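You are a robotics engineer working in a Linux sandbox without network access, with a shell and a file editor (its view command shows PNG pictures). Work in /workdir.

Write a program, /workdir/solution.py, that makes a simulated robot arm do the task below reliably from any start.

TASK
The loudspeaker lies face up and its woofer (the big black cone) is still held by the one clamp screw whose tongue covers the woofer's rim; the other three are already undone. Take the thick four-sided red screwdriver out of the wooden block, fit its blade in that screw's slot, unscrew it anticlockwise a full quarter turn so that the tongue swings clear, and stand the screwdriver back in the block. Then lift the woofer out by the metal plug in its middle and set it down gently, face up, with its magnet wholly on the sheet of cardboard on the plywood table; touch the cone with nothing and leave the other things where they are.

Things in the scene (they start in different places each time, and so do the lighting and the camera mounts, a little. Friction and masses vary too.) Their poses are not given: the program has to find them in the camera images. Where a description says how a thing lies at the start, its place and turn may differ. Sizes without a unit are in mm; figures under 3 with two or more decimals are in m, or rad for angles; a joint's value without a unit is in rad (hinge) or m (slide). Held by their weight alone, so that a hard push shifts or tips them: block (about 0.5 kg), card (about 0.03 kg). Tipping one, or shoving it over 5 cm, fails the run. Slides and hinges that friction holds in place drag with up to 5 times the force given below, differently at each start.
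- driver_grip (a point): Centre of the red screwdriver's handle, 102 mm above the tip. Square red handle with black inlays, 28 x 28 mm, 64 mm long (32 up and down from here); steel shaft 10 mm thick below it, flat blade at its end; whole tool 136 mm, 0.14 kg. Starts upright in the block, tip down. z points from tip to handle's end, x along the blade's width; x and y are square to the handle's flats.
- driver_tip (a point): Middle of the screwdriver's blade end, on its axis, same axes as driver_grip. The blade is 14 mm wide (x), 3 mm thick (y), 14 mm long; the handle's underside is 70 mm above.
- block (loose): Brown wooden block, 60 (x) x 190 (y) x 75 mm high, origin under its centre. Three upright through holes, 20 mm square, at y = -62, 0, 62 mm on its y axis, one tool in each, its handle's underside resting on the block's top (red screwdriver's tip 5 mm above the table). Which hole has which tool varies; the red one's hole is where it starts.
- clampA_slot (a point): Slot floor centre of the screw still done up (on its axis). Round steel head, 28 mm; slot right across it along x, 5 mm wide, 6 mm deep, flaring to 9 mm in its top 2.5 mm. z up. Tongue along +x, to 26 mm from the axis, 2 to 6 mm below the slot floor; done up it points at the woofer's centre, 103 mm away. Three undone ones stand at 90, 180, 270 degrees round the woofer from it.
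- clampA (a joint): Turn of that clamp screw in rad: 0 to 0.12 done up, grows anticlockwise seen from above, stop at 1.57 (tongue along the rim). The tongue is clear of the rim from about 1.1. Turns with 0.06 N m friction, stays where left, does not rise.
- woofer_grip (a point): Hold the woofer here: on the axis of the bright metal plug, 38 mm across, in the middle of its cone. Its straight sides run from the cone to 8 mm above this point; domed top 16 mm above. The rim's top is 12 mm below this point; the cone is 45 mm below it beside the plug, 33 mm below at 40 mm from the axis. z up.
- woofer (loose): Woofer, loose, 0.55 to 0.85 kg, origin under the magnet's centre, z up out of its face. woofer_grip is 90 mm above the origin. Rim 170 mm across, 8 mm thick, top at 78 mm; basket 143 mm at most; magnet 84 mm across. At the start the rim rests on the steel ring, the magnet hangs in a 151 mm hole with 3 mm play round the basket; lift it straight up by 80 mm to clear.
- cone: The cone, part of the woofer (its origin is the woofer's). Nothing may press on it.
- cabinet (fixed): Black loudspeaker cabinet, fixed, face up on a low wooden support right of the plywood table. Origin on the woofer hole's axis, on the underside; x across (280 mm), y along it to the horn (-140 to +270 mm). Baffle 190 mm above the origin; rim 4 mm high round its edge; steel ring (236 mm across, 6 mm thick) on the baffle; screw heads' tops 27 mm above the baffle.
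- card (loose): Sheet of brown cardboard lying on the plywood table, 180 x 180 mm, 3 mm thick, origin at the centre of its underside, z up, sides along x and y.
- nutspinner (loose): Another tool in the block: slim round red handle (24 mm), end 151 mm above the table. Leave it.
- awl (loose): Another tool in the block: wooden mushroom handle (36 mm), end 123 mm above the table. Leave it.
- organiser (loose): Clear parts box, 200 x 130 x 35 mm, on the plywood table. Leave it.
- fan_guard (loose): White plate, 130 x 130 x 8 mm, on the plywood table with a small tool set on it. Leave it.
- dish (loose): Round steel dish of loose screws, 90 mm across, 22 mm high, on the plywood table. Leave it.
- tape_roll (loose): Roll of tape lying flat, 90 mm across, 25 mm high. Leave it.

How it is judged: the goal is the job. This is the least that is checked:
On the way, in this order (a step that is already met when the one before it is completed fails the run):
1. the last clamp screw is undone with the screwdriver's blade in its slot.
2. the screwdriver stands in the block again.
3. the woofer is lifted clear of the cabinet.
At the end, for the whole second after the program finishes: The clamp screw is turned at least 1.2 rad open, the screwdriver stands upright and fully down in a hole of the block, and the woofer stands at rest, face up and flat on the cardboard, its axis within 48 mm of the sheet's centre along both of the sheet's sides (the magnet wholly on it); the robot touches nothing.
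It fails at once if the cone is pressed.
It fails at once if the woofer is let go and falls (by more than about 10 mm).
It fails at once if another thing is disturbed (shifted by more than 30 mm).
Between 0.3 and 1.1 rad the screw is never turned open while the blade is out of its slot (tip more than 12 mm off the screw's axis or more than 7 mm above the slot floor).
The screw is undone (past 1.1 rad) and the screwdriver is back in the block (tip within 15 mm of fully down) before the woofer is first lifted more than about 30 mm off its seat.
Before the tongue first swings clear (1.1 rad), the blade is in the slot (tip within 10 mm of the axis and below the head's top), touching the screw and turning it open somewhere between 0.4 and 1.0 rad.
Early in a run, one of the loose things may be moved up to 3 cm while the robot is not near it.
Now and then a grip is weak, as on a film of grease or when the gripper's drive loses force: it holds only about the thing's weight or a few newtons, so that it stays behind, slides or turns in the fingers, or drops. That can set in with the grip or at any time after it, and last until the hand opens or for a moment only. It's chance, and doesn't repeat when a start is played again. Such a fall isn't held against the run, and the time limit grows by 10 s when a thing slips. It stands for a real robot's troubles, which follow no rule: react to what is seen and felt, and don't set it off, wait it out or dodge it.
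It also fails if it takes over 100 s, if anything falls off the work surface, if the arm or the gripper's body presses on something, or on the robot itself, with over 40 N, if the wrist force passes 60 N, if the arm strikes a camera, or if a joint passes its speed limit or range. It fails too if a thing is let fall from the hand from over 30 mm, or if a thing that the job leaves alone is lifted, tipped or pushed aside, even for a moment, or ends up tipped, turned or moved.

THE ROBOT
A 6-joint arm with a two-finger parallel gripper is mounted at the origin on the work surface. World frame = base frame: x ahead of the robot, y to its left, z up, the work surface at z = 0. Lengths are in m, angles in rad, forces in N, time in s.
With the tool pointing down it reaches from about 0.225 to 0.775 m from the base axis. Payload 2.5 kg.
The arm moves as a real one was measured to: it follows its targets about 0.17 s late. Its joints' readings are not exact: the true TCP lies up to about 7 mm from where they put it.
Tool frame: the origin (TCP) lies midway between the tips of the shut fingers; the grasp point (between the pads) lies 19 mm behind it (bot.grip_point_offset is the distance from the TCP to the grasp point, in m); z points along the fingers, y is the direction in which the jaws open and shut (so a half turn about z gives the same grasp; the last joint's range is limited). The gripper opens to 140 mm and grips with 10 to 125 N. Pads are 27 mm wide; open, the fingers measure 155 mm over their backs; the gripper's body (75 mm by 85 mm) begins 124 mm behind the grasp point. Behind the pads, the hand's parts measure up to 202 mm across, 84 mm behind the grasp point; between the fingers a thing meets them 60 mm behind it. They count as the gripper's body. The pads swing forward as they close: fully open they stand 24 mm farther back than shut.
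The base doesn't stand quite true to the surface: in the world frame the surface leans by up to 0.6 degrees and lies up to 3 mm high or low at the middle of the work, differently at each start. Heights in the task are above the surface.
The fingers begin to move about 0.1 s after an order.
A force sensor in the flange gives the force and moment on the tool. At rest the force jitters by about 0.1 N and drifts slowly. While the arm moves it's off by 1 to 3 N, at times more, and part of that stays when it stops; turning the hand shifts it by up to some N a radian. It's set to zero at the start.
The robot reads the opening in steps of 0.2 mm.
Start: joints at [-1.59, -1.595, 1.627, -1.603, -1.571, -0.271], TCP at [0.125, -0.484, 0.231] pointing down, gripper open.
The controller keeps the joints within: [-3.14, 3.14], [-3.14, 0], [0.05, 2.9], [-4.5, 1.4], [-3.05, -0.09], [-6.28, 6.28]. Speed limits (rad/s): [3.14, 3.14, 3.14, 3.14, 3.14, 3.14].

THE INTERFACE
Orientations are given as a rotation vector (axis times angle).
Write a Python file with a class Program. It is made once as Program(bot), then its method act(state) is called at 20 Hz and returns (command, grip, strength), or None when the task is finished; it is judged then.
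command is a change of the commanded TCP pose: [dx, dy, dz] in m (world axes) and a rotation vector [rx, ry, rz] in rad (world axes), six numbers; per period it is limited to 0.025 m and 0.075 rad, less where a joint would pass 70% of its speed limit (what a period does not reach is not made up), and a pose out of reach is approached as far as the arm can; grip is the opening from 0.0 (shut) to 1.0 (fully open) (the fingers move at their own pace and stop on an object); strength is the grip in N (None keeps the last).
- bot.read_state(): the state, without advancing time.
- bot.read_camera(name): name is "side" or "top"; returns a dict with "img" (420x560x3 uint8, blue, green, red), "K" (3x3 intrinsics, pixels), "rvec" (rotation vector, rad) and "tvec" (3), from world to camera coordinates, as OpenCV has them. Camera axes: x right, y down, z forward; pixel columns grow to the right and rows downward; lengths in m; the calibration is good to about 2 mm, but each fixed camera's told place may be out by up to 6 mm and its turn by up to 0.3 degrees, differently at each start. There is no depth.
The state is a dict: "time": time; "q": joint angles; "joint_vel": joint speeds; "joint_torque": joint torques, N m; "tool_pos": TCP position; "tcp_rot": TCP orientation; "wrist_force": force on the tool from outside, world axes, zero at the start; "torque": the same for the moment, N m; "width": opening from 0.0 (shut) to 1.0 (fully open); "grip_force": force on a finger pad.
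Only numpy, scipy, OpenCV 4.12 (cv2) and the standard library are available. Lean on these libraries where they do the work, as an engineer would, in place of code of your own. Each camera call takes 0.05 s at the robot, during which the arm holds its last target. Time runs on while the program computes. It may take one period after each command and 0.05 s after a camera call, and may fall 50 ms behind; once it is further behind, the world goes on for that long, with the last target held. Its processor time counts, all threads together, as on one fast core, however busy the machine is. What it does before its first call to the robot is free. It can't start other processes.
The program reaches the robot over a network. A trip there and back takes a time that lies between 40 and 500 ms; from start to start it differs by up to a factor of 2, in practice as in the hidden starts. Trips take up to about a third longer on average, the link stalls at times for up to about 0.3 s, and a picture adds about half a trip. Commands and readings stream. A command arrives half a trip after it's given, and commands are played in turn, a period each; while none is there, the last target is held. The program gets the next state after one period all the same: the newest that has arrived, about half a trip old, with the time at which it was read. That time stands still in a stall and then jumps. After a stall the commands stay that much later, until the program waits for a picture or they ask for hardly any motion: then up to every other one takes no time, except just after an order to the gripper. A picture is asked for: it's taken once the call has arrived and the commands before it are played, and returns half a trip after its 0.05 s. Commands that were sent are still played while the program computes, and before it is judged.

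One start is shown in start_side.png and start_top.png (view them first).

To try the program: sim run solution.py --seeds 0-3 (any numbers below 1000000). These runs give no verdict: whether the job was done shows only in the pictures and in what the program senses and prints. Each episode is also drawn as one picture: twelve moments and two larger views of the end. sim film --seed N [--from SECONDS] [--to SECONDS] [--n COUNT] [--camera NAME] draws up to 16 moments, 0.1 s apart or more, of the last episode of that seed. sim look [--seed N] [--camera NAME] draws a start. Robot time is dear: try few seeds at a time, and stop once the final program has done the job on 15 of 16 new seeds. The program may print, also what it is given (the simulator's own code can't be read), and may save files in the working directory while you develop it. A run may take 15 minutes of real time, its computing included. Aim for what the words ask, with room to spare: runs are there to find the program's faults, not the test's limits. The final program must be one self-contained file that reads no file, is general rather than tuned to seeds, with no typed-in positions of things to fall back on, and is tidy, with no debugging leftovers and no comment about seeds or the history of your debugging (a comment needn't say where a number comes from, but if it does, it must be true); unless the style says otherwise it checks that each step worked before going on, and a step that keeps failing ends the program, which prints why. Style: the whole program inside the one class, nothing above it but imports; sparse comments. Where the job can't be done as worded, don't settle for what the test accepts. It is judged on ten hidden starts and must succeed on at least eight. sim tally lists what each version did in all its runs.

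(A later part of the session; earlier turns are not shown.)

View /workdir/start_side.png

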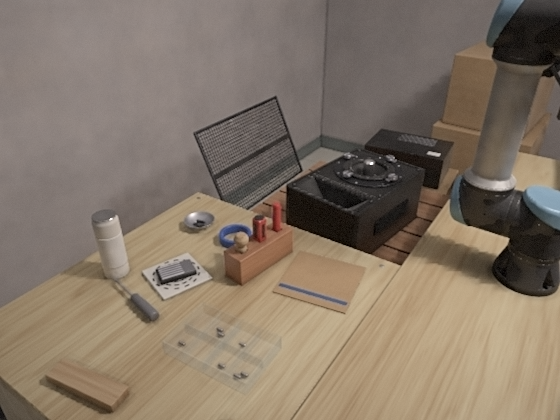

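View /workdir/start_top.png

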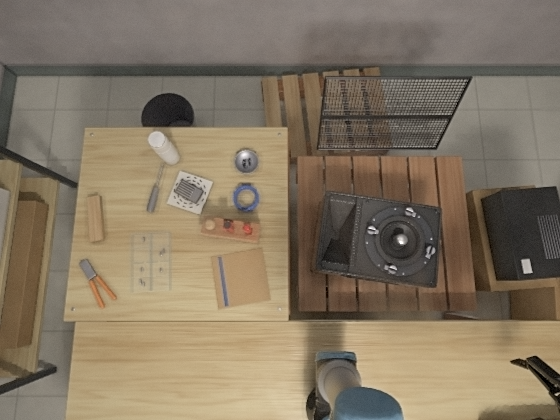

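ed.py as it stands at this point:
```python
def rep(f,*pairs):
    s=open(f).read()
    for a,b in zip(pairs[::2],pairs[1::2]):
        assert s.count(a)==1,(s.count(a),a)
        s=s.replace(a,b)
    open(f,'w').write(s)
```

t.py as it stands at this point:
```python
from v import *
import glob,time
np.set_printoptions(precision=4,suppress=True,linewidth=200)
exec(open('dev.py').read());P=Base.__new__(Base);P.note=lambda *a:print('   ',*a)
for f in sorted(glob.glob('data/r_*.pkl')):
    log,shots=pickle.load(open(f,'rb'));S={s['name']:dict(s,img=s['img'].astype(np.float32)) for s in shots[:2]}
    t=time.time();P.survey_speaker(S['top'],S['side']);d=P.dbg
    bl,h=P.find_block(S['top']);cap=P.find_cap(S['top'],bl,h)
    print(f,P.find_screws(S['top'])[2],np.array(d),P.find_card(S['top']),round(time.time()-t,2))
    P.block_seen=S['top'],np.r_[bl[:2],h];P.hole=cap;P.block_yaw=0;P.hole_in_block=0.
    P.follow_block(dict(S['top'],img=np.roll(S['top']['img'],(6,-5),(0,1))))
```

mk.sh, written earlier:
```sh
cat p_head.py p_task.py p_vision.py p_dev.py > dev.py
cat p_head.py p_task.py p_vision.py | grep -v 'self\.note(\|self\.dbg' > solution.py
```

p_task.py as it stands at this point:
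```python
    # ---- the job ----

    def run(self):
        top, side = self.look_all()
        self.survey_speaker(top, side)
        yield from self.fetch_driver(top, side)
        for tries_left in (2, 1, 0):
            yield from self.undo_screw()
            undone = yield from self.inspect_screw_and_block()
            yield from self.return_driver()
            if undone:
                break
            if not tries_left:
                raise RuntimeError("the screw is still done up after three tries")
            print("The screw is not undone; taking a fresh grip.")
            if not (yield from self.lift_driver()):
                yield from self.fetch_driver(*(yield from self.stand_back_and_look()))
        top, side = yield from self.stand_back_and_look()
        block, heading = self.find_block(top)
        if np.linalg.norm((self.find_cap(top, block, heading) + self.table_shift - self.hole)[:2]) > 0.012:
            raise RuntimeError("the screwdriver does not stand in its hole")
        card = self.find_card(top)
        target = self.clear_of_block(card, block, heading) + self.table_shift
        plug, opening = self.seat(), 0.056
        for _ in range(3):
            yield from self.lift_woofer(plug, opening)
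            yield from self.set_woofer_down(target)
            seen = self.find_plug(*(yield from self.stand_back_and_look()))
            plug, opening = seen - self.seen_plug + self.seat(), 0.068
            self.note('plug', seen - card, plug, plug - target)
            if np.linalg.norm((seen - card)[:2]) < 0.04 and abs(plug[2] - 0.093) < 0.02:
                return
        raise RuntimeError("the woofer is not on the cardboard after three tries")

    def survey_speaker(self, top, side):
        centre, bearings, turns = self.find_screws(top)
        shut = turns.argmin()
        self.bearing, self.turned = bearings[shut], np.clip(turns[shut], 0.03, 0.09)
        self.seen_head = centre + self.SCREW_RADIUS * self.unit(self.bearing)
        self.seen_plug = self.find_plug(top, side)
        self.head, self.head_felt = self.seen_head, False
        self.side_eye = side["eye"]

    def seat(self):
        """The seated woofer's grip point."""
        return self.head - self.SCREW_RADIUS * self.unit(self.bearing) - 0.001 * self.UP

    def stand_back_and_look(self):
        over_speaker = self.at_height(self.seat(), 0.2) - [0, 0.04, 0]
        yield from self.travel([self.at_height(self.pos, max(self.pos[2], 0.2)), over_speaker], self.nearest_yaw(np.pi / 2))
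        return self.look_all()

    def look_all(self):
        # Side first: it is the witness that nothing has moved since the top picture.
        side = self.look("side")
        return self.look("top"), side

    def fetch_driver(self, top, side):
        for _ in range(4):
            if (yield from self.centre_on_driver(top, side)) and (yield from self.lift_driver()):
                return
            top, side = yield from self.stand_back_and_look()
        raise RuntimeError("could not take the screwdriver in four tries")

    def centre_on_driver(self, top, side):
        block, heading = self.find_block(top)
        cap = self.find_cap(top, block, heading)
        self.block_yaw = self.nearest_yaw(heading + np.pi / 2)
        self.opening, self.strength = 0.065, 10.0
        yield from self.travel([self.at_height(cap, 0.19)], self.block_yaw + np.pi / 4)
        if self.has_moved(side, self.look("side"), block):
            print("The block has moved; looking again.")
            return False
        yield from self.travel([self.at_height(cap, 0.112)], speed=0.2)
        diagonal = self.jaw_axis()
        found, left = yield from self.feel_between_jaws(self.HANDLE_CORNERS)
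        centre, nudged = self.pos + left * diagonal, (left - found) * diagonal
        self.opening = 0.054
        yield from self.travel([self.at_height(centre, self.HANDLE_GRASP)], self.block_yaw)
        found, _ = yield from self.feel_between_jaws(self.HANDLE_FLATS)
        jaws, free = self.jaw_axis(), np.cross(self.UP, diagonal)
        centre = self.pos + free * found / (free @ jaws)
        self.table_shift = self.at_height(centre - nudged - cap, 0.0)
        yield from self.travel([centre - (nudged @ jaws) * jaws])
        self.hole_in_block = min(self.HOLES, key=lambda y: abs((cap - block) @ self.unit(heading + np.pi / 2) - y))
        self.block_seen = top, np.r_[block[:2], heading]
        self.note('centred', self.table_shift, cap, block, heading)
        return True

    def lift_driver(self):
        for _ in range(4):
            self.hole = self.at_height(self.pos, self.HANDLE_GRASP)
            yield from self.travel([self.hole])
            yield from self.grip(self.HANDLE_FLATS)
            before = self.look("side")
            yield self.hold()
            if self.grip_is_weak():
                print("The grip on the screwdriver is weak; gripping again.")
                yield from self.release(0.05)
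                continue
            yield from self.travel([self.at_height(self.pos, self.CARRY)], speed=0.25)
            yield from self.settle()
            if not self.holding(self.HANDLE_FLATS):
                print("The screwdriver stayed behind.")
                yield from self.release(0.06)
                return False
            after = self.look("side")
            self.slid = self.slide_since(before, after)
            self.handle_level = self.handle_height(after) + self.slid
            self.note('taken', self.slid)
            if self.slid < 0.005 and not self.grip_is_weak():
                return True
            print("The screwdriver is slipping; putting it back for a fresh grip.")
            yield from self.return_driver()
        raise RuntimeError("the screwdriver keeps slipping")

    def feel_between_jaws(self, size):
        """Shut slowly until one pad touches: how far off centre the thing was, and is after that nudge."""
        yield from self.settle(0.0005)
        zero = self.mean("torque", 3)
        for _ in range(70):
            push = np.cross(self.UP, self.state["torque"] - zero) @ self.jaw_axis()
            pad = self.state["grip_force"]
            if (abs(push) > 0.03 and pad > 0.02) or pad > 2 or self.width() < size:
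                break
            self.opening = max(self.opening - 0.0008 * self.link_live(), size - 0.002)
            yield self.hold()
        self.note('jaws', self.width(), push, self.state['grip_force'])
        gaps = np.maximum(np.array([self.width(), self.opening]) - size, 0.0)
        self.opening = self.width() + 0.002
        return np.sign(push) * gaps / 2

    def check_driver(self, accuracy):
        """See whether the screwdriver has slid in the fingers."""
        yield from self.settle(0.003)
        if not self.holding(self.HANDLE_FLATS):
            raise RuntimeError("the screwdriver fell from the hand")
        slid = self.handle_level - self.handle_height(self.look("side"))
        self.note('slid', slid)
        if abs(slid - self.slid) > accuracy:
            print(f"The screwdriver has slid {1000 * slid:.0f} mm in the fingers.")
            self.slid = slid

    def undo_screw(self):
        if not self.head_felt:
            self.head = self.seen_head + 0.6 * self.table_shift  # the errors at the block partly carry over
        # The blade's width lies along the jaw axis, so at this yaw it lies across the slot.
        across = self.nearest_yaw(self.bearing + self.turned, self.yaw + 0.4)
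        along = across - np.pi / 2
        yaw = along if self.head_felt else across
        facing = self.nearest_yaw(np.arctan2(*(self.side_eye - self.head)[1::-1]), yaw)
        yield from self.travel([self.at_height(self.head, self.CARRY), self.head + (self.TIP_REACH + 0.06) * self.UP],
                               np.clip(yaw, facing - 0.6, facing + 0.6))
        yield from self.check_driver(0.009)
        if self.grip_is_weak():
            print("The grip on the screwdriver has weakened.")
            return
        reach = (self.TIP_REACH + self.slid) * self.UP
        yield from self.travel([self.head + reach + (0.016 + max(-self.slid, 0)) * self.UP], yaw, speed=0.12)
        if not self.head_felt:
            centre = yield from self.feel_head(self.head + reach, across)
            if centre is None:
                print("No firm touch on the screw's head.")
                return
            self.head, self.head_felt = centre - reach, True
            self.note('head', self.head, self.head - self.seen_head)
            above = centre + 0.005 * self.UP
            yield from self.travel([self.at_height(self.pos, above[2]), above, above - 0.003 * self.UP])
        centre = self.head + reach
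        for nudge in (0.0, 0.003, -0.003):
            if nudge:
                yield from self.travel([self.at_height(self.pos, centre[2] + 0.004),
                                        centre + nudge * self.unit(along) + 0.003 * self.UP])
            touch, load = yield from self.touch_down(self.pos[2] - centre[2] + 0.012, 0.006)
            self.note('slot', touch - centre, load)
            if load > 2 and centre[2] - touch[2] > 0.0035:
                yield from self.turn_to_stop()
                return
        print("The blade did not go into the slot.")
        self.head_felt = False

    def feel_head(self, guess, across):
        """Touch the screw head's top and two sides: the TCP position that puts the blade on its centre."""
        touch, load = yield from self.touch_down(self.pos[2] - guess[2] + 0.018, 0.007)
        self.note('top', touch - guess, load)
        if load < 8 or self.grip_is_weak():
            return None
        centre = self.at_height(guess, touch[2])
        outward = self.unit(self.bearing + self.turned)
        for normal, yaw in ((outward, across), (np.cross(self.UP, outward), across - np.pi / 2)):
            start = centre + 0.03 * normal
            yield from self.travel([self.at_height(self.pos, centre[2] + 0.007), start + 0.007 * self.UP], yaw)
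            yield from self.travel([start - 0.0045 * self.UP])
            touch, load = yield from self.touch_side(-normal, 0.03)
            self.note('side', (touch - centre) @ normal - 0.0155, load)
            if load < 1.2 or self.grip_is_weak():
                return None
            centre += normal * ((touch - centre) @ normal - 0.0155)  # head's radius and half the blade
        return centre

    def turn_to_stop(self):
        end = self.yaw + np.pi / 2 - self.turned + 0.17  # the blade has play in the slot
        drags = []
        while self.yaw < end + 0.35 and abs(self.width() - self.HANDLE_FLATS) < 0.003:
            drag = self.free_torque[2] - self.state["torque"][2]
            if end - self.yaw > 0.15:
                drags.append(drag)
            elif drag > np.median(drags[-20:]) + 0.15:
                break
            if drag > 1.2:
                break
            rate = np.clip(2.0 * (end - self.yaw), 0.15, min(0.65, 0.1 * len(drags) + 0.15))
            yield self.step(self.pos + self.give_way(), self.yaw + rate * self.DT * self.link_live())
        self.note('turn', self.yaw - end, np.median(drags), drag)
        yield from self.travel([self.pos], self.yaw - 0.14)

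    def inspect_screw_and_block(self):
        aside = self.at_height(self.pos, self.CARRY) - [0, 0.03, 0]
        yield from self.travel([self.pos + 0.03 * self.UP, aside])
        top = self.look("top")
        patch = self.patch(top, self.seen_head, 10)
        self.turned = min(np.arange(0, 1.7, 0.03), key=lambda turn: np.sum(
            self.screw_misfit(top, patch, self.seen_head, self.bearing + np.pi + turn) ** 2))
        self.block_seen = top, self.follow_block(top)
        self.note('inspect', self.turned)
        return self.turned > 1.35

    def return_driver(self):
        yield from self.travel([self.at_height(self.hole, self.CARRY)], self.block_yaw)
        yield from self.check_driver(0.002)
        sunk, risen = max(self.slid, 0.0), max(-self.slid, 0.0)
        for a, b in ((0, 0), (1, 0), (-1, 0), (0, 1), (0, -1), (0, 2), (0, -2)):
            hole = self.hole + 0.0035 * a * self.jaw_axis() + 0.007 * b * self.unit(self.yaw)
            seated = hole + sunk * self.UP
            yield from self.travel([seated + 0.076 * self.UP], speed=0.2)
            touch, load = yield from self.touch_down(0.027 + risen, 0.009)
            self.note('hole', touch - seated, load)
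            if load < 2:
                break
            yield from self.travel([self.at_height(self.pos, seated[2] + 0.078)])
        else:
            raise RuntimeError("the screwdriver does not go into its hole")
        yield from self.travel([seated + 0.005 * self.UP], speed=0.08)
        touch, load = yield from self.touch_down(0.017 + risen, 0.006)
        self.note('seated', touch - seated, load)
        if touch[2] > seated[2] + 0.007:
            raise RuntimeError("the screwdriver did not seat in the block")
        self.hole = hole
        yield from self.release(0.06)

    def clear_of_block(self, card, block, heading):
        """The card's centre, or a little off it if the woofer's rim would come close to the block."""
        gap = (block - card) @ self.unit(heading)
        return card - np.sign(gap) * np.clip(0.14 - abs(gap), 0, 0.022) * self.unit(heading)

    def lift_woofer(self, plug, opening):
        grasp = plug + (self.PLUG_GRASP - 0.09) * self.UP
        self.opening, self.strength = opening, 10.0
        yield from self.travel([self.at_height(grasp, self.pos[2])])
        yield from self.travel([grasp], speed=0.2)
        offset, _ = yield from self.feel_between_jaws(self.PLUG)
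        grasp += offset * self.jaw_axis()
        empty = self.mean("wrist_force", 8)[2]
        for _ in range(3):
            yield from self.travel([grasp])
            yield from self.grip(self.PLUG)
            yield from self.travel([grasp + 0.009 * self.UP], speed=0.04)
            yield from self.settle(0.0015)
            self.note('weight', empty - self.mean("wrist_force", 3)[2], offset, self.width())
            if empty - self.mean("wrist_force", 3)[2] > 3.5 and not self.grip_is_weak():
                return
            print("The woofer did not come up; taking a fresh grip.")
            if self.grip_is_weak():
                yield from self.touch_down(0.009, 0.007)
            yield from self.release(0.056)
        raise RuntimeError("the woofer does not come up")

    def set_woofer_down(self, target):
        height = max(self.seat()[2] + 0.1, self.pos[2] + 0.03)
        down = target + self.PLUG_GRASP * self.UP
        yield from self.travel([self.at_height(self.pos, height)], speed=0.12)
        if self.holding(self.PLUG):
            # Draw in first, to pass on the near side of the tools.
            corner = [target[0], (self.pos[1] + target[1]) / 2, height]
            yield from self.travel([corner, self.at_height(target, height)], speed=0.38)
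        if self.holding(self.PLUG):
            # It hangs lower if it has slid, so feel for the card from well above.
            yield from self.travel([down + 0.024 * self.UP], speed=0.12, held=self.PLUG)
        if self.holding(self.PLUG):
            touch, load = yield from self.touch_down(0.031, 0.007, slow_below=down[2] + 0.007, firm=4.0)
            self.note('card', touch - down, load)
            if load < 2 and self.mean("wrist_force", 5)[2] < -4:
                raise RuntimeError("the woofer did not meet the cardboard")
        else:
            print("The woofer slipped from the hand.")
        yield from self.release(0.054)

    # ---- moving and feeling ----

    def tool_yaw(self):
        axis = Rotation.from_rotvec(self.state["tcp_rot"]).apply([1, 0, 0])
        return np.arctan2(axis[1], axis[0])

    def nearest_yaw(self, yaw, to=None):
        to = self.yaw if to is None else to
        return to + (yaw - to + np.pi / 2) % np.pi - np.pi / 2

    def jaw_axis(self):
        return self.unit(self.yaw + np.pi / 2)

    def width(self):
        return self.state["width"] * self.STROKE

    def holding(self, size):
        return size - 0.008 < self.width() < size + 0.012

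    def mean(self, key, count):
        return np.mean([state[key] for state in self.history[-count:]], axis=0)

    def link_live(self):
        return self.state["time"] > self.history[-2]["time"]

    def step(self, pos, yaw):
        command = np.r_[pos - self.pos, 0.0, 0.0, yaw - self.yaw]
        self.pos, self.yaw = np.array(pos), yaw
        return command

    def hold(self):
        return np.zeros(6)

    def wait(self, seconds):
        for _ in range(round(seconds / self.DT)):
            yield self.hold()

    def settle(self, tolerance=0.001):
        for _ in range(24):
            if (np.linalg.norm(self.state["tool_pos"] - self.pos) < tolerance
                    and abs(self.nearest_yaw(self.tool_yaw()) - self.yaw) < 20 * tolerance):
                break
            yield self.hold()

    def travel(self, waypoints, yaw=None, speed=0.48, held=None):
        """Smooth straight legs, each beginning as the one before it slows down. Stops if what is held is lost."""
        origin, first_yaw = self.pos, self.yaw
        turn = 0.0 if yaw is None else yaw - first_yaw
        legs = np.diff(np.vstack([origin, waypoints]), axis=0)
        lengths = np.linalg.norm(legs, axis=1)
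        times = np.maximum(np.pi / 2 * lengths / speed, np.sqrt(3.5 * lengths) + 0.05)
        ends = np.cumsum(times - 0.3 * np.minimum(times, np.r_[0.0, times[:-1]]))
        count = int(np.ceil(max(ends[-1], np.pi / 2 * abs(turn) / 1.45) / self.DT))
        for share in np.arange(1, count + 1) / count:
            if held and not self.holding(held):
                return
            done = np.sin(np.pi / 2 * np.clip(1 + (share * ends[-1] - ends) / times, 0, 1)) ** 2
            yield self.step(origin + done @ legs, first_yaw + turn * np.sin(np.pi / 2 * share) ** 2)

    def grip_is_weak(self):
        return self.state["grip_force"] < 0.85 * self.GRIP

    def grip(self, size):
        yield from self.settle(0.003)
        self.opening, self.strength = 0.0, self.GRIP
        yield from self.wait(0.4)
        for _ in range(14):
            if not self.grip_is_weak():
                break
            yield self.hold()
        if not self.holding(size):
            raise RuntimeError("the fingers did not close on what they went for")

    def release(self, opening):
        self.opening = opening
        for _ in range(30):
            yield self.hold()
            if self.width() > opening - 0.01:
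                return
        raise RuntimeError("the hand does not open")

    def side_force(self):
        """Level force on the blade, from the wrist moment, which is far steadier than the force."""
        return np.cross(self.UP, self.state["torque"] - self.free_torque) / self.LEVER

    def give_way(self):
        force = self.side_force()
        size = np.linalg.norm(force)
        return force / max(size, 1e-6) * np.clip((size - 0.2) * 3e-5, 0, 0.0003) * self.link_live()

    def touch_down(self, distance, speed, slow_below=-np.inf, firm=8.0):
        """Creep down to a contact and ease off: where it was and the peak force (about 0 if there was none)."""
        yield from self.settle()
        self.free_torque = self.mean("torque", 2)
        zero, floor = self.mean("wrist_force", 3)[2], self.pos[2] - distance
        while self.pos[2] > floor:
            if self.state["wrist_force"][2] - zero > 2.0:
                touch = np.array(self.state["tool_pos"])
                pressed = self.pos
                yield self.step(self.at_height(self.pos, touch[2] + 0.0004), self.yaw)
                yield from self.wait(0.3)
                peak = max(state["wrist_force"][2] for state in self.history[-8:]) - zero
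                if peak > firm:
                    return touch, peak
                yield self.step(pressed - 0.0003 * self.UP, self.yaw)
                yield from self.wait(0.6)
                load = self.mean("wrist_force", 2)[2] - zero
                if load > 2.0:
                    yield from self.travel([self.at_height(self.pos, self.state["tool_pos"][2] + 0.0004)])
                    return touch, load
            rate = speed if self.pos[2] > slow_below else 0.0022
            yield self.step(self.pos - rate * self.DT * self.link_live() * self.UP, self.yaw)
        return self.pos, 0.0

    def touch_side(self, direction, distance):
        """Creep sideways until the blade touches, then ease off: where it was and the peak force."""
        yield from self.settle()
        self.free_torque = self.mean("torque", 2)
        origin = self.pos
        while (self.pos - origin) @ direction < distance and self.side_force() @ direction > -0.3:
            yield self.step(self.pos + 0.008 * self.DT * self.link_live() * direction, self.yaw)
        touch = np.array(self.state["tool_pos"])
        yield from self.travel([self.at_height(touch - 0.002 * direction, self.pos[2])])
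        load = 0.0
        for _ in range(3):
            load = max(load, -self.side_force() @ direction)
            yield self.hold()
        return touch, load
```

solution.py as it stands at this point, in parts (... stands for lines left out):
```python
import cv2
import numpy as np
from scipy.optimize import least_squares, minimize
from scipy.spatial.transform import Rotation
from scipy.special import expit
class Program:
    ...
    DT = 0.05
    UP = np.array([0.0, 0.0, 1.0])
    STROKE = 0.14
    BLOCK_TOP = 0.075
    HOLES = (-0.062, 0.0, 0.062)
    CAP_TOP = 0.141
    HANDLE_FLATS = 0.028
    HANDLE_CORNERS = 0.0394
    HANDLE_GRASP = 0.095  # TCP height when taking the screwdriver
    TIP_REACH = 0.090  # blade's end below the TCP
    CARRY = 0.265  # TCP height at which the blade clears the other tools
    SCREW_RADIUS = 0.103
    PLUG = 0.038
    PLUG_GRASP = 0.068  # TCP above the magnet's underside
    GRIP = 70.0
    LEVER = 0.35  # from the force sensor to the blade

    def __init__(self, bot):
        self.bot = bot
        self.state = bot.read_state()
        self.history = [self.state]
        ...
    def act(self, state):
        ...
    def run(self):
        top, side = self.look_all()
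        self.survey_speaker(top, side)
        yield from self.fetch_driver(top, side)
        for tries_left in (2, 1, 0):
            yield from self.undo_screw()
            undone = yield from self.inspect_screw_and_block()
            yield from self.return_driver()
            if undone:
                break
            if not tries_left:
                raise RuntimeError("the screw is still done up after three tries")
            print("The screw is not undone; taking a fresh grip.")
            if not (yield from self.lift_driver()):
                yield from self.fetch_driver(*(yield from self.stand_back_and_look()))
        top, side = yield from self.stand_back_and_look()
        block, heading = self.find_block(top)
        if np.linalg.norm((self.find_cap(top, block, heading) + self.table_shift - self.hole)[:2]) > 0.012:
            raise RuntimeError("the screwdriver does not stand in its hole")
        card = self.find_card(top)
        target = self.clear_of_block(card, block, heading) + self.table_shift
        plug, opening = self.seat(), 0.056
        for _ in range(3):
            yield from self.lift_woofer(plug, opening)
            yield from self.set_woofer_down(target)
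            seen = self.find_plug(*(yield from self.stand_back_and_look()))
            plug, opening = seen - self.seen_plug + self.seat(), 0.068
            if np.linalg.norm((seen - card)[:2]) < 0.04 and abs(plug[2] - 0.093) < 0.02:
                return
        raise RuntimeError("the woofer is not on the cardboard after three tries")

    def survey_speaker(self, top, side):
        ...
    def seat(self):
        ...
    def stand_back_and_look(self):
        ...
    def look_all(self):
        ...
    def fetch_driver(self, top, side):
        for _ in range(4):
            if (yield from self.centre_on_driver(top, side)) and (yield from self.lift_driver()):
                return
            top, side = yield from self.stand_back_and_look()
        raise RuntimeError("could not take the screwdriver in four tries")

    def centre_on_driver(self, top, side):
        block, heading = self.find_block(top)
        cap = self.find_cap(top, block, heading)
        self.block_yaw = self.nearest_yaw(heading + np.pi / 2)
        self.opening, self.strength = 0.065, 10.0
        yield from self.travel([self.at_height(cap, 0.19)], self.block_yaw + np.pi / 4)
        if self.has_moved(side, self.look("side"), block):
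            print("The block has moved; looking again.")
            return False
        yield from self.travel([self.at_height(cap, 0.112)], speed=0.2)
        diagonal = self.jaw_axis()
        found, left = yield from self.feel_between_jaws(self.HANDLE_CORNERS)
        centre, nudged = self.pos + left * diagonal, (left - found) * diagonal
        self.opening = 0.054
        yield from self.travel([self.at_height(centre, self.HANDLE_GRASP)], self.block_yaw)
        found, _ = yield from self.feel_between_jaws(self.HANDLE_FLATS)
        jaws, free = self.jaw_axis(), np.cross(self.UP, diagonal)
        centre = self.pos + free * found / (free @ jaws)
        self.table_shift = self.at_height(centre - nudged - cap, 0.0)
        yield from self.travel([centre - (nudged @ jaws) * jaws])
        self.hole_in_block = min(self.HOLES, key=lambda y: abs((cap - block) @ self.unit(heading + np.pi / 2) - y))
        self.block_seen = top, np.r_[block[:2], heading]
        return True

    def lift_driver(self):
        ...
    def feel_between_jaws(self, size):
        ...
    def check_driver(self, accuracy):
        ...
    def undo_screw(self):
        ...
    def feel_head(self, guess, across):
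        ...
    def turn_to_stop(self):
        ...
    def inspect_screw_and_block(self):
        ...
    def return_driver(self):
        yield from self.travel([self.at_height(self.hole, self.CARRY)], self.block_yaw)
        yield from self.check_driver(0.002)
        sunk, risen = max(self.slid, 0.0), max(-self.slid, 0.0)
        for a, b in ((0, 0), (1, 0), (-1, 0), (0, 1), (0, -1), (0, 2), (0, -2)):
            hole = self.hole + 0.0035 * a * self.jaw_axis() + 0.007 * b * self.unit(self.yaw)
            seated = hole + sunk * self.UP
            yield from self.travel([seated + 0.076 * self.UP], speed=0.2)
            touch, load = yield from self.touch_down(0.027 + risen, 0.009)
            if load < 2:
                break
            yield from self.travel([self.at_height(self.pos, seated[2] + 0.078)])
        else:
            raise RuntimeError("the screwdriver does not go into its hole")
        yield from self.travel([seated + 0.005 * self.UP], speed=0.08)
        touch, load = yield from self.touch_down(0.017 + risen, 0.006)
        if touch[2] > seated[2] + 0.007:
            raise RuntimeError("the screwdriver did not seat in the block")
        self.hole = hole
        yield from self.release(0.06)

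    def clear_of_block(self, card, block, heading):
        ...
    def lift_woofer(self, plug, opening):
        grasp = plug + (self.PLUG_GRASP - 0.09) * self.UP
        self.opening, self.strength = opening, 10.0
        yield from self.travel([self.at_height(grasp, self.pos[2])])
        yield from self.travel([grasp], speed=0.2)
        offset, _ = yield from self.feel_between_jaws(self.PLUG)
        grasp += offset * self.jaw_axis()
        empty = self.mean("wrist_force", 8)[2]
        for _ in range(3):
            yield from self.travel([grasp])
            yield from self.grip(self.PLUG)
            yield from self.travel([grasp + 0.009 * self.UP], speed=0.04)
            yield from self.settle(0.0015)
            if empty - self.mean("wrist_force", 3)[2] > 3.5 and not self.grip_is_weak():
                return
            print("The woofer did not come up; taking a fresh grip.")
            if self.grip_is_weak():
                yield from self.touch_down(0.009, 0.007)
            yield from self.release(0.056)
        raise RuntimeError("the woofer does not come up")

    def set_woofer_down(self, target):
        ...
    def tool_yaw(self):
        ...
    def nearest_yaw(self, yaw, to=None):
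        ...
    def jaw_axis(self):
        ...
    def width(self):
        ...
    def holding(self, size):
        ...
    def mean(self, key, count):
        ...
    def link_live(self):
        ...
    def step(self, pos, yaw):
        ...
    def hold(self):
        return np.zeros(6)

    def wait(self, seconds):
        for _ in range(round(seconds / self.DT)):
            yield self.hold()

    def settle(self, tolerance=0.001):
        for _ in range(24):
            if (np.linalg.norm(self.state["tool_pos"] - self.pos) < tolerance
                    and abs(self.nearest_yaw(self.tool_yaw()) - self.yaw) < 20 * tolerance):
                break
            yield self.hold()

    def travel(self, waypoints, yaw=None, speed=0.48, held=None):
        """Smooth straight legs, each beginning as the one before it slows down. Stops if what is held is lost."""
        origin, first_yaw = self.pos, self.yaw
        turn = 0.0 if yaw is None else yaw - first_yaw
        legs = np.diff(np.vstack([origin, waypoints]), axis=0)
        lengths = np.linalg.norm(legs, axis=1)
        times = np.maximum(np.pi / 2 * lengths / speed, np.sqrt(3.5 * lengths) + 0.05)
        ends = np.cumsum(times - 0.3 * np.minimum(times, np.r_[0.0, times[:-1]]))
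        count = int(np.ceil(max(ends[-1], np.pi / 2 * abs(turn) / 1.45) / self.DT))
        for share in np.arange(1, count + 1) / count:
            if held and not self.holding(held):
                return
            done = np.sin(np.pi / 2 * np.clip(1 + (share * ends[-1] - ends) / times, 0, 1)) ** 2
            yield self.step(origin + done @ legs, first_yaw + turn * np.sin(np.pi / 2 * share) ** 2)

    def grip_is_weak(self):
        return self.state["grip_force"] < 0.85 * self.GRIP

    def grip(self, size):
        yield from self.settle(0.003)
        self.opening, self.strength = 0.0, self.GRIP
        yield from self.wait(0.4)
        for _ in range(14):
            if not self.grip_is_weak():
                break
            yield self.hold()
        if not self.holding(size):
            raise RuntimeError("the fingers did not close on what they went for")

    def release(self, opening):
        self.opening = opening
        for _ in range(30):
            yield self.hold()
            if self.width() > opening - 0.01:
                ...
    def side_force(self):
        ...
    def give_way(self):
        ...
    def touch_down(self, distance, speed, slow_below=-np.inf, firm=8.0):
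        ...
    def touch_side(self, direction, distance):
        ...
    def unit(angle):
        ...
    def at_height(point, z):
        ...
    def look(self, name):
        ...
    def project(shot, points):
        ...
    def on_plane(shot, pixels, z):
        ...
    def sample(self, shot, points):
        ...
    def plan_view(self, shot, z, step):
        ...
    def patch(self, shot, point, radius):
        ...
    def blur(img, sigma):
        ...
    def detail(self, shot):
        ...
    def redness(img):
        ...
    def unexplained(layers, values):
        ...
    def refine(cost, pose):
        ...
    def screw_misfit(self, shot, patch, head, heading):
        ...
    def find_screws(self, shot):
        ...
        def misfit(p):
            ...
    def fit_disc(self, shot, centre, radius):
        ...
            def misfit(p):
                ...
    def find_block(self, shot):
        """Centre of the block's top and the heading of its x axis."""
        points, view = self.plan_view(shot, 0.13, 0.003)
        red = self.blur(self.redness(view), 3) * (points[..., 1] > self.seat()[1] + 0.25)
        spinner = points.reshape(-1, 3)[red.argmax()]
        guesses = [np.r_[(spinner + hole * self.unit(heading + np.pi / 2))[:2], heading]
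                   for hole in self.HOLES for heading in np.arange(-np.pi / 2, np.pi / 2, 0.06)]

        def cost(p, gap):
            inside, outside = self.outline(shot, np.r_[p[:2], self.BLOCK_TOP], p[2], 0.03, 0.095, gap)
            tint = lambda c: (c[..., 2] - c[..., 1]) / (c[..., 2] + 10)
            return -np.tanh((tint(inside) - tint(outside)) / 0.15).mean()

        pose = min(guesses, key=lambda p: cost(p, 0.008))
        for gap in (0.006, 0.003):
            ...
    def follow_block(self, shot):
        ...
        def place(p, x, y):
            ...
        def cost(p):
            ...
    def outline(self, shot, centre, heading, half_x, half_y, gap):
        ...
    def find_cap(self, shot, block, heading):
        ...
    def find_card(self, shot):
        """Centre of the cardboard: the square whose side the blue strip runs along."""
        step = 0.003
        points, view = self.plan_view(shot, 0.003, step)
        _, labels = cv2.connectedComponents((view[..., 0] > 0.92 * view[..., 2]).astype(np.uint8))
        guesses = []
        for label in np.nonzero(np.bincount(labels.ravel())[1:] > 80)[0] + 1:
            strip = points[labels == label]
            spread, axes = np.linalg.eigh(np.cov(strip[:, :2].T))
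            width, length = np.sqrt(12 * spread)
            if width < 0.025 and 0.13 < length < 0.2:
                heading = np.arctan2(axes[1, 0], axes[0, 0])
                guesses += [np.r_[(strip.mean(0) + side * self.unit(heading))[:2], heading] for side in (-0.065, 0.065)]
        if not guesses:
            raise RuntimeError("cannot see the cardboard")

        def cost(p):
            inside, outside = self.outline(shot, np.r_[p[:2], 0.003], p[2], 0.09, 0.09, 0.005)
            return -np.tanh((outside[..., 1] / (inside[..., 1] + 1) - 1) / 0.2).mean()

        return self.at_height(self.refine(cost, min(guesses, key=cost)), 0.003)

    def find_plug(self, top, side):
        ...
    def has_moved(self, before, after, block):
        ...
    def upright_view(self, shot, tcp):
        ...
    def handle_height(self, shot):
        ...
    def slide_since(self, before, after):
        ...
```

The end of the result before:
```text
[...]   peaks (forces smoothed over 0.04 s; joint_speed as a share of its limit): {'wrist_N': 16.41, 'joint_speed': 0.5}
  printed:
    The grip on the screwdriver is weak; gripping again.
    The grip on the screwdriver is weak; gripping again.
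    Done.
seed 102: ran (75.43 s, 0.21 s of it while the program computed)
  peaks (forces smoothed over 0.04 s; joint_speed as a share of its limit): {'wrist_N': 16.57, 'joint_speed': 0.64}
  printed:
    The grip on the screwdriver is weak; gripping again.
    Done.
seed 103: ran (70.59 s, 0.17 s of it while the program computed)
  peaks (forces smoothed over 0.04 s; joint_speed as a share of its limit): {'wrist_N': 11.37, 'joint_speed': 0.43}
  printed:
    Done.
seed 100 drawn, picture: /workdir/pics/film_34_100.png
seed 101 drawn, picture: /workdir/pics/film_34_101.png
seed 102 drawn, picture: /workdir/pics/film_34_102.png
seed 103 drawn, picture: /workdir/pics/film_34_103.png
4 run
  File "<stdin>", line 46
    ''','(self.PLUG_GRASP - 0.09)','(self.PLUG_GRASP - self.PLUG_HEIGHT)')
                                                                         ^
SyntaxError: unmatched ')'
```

```bash
cd /workdir; cat > e.py <<'E'
from ed import rep
s=open('p_task.py').read()
def between(a,b): return s[s.index(a):s.index(b)]
rep('p_task.py',between("    def settle","    def grip_is_weak"),'''    def settle(self, tolerance=0.001):
        for _ in range(24):
            miss = np.linalg.norm(self.state["tool_pos"] - self.pos)
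            if miss < tolerance and abs(self.nearest_yaw(self.tool_yaw()) - self.yaw) < 20 * tolerance:
                return
            yield self.hold()
        if miss > 0.002 and np.linalg.norm(self.state["torque"]) < 1 and abs(self.state["joint_vel"]).max() < 0.01:
            # The arm is free and at rest, so the controller dropped some of the motion: make it up.
            goal, goal_yaw = self.pos, self.yaw
            self.pos, self.yaw = np.array(self.state["tool_pos"]), self.nearest_yaw(self.tool_yaw())
            yield from self.travel([goal], goal_yaw)
            yield from self.wait(0.5)

    def travel(self, waypoints, yaw=None, speed=0.48, held=None):
        """Smooth straight legs, each beginning as the last slows down. Stops if what is held is lost."""
        turn = 0.0 if yaw is None else yaw - self.yaw
        legs = np.diff(np.vstack([self.pos, waypoints]), axis=0)
        lengths = np.linalg.norm(legs, axis=1)
        times = np.maximum(np.pi / 2 * lengths / speed, np.sqrt(3.5 * lengths) + 0.05)
        ends = np.cumsum(times - 0.3 * np.minimum(times, np.r_[0.0, times[:-1]]))
        count = int(np.ceil(max(ends[-1], np.pi / 2 * abs(turn) / 1.45) / self.DT))
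        while True:
            shares = np.linspace(0, 1, count + 1)
            done = np.sin(np.pi / 2 * np.clip(1 + (shares[:, None] * ends[-1] - ends) / times, 0, 1)) ** 2
            path, yaws = self.pos + done @ legs, self.yaw + turn * np.sin(np.pi / 2 * shares) ** 2
            # The last joint must undo the base's swing as well as turn the tool.
            wrist = yaws - np.arctan2(path[:, 1], path[:, 0])
            if abs(np.diff(wrist)).max() < 1.8 * self.DT:
                break
            count += 1
        for pos, heading in zip(path[1:], yaws[1:]):
            if held and not self.holding(held):
                return
            yield self.step(pos, heading)

''',
'seated + 0.005 * self.UP], speed=0.08','seated + 0.007 * self.UP], speed=0.08','0.017 + risen','0.019 + risen',
"        self.note('inspect', self.turned)\n",'''        print(f"The screw is {self.turned:.2f} rad open.")\n''',
'''            if np.linalg.norm((seen - card)[:2]) < 0.04 and abs(plug[2] - 0.093) < 0.02:
''','''            off_centre = np.linalg.norm((seen - card)[:2])
            if off_centre < 0.04 and abs(plug[2] - card[2] - self.PLUG_HEIGHT) < 0.02:
                print(f"The woofer stands {1000 * off_centre:.0f} mm from the cardboard's centre.")
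''','(self.PLUG_GRASP - 0.09)','(self.PLUG_GRASP - self.PLUG_HEIGHT)',
'range(4):\n            self.hole','range(6):\n            self.hole',
'range(3):\n            yield from self.travel([grasp])','range(5):\n            yield from self.travel([grasp])',
'''    def centre_on_driver(self, top, side):
''','''    def centre_on_driver(self, top, side):
        """Feel the handle across its corners, then across its flats, and centre the open hand on it."""
''')
rep('p_head.py','''    PLUG = 0.038
''','''    PLUG = 0.038
    PLUG_HEIGHT = 0.090  # grip point above the magnet's underside
''')
rep('p_vision.py','''        _, labels = cv2.connectedComponents((view[..., 0] > 0.92 * view[..., 2]).astype(np.uint8))
''','''        blue = (view[..., 0] > 0.92 * view[..., 2]) & (view[..., 0] > 1.02 * view[..., 1])
        _, labels = cv2.connectedComponents(blue.astype(np.uint8))
''','''        def cost(p, gap):
''','''        def tint(colours):
            return (colours[..., 2] - colours[..., 1]) / (colours[..., 2] + 10)

        def cost(p, gap):
''','''            tint = lambda c: (c[..., 2] - c[..., 1]) / (c[..., 2] + 10)
''','')
E
python3 e.py && sh mk.sh && python3 t.py | grep pkl && sim run solution.py --seeds 200-203
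```

```text
data/r_1550.pkl [0.0493 1.5622 1.5804 1.5854] [16.5968 19.4889] [0.4133 0.3296 0.003 ] 0.49
data/r_3145.pkl [1.509  1.4918 0.0715 1.5721] [26.3385 16.4848] [0.4272 0.2694 0.003 ] 0.26
data/r_37562.pkl [1.5014 0.0581 1.5089 1.5158] [17.0054 14.904 ] [0.3952 0.3142 0.003 ] 0.22
data/r_39295.pkl [ 1.5217  1.5276 -0.0045  1.5041] [19.7461 15.6506] [0.3925 0.3015 0.003 ] 0.3
data/r_39380.pkl [1.4657 1.4726 0.0447 1.4968] [18.3248 12.8876] [0.3957 0.3379 0.003 ] 0.3
data/r_39475.pkl [1.4854 1.4432 0.01   1.4988] [14.2575 15.1279] [0.4123 0.2707 0.003 ] 0.43
data/r_39486.pkl [1.531  1.5382 1.5182 0.07  ] [15.7288 15.7596] [0.4773 0.3161 0.003 ] 0.48
data/r_39667.pkl [1.4606 1.5316 0.0731 1.5706] [11.3923 15.3482] [0.4052 0.3049 0.003 ] 0.51
data/r_40228.pkl [0.1231 1.5118 1.5488 1.4833] [21.4517 18.7498] [0.4071 0.275  0.003 ] 0.43
data/r_40331.pkl [1.5296 0.0575 1.5272 1.5277] [16.883  17.3141] [0.3873 0.3034 0.003 ] 0.47
data/r_42083.pkl [1.5163 1.4781 1.4993 0.0186] [28.0623 18.332 ] [0.4283 0.2329 0.003 ] 0.45
data/r_43050.pkl [1.4896 1.4853 1.5747 0.0891] [11.7711 12.0947] [0.4091 0.2647 0.003 ] 0.29
data/r_4568.pkl [1.5235 0.0548 1.5258 1.5296] [16.7952 17.2729] [0.3879 0.304  0.003 ] 0.32
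data/r_4984.pkl [1.534  0.0542 1.5365 1.5379] [10.6434 16.253 ] [0.4453 0.2357 0.003 ] 0.34
data/r_575.pkl [1.5513 1.5382 0.0855 1.5451] [24.8606 30.7734] [0.4522 0.3099 0.003 ] 0.49
seed 200: ran (71.64 s, 0.13 s of it while the program computed)
  peaks (forces smoothed over 0.04 s; joint_speed as a share of its limit): {'wrist_N': 17.98, 'joint_speed': 0.49}
  printed:
    The screw is 1.62 rad open.
    The woofer stands 5 mm from the cardboard's centre.
    Done.
seed 201: ran (71.11 s, 0.15 s of it while the program computed)
  peaks (forces smoothed over 0.04 s; joint_speed as a share of its limit): {'wrist_N': 19.59, 'joint_speed': 0.44}
  printed:
    The screw is 1.59 rad open.
    The woofer stands 4 mm from the cardboard's centre.
    Done.
seed 202: ran (69.71 s, 0.12 s of it while the program computed)
  peaks (forces smoothed over 0.04 s; joint_speed as a share of its limit): {'wrist_N': 16.08, 'joint_speed': 0.57}
  printed:
    The screw is 1.56 rad open.
    The woofer stands 5 mm from the cardboard's centre.
    Done.
seed 203: ran (71.99 s, 0.17 s of it while the program computed)
  peaks (forces smoothed over 0.04 s; joint_speed as a share of its limit): {'wrist_N': 14.28, 'joint_speed': 0.54}
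  printed:
    The screw is 1.62 rad open.
    The woofer stands 26 mm from the cardboard's centre.
    Done.
seed 200 drawn, picture: /workdir/pics/film_38_200.png
seed 201 drawn, picture: /workdir/pics/film_38_201.png
seed 202 drawn, picture: /workdir/pics/film_38_202.png
seed 203 drawn, picture: /workdir/pics/film_38_203.png
4 run
```

```bash
cd /workdir; sim run solution.py --seeds 204-209 | grep -v 'drawn\|printed'
```

View /workdir/pics/film_38_203.png

```text
seed 204: ran (68.75 s, 0.1 s of it while the program computed)
  peaks (forces smoothed over 0.04 s; joint_speed as a share of its limit): {'wrist_N': 15.68, 'joint_speed': 0.46}
    The screw is 1.59 rad open.
    The woofer stands 6 mm from the cardboard's centre.
    Done.
seed 205: ran (76.03 s, 0.08 s of it while the program computed)
  peaks (forces smoothed over 0.04 s; joint_speed as a share of its limit): {'wrist_N': 23.57, 'joint_speed': 0.57}
    The screw is 1.59 rad open.
    The woofer stands 4 mm from the cardboard's centre.
    Done.
seed 206: ran (72.46 s, 0.11 s of it while the program computed)
  peaks (forces smoothed over 0.04 s; joint_speed as a share of its limit): {'wrist_N': 15.92, 'joint_speed': 0.52}
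    The screw is 1.59 rad open.
    The woofer stands 5 mm from the cardboard's centre.
    Done.
seed 207: stopped at 74.97 s: the force at the wrist passed 60 N (74.97 s, 0.09 s of it while the program computed)
  peaks (forces smoothed over 0.04 s; joint_speed as a share of its limit): {'wrist_N': 62.0, 'joint_speed': 0.46}
    The grip on the screwdriver is weak; gripping again.
    The screw is 1.59 rad open.
seed 208: ran (2.03 s, 0.15 s of it while the program computed)
  peaks (forces smoothed over 0.04 s; joint_speed as a share of its limit): {'wrist_N': 0.02, 'joint_speed': 0.0}
    Giving up: cannot make out the clamp screws
seed 209: ran (70.12 s, 0.17 s of it while the program computed)
  peaks (forces smoothed over 0.04 s; joint_speed as a share of its limit): {'wrist_N': 16.87, 'joint_speed': 0.46}
    The screw is 1.56 rad open.
    The woofer stands 2 mm from the cardboard's centre.
    Done.
6 run
```

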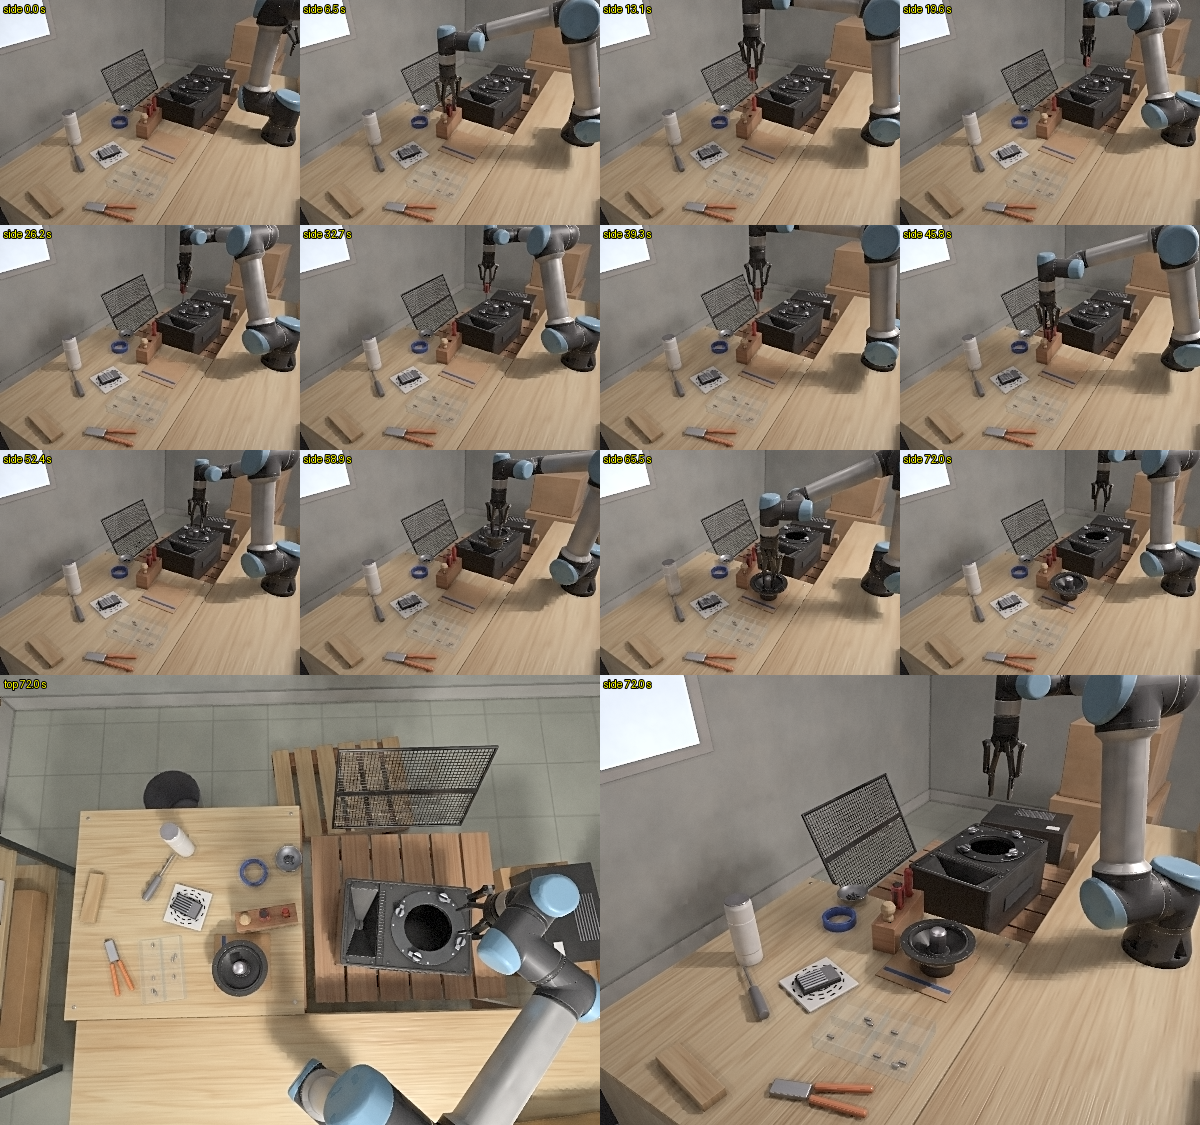

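```bash
cd /workdir; sim film --seed 207 --from 59 --to 75 --n 16 --camera side; sim run dev.py --seeds 208; ls -t pics | head -3
```

```text
picture: /workdir/pics/part_0_207.png
seed 208: ran (1.95 s, 0.07 s of it while the program computed)
  peaks (forces smoothed over 0.04 s; joint_speed as a share of its limit): {'wrist_N': 0.02, 'joint_speed': 0.0}
  printed:
    Giving up: cannot make out the clamp screws
    log 1131
1 run
part_0_207.png
film_44_209.png
film_44_207.png
```

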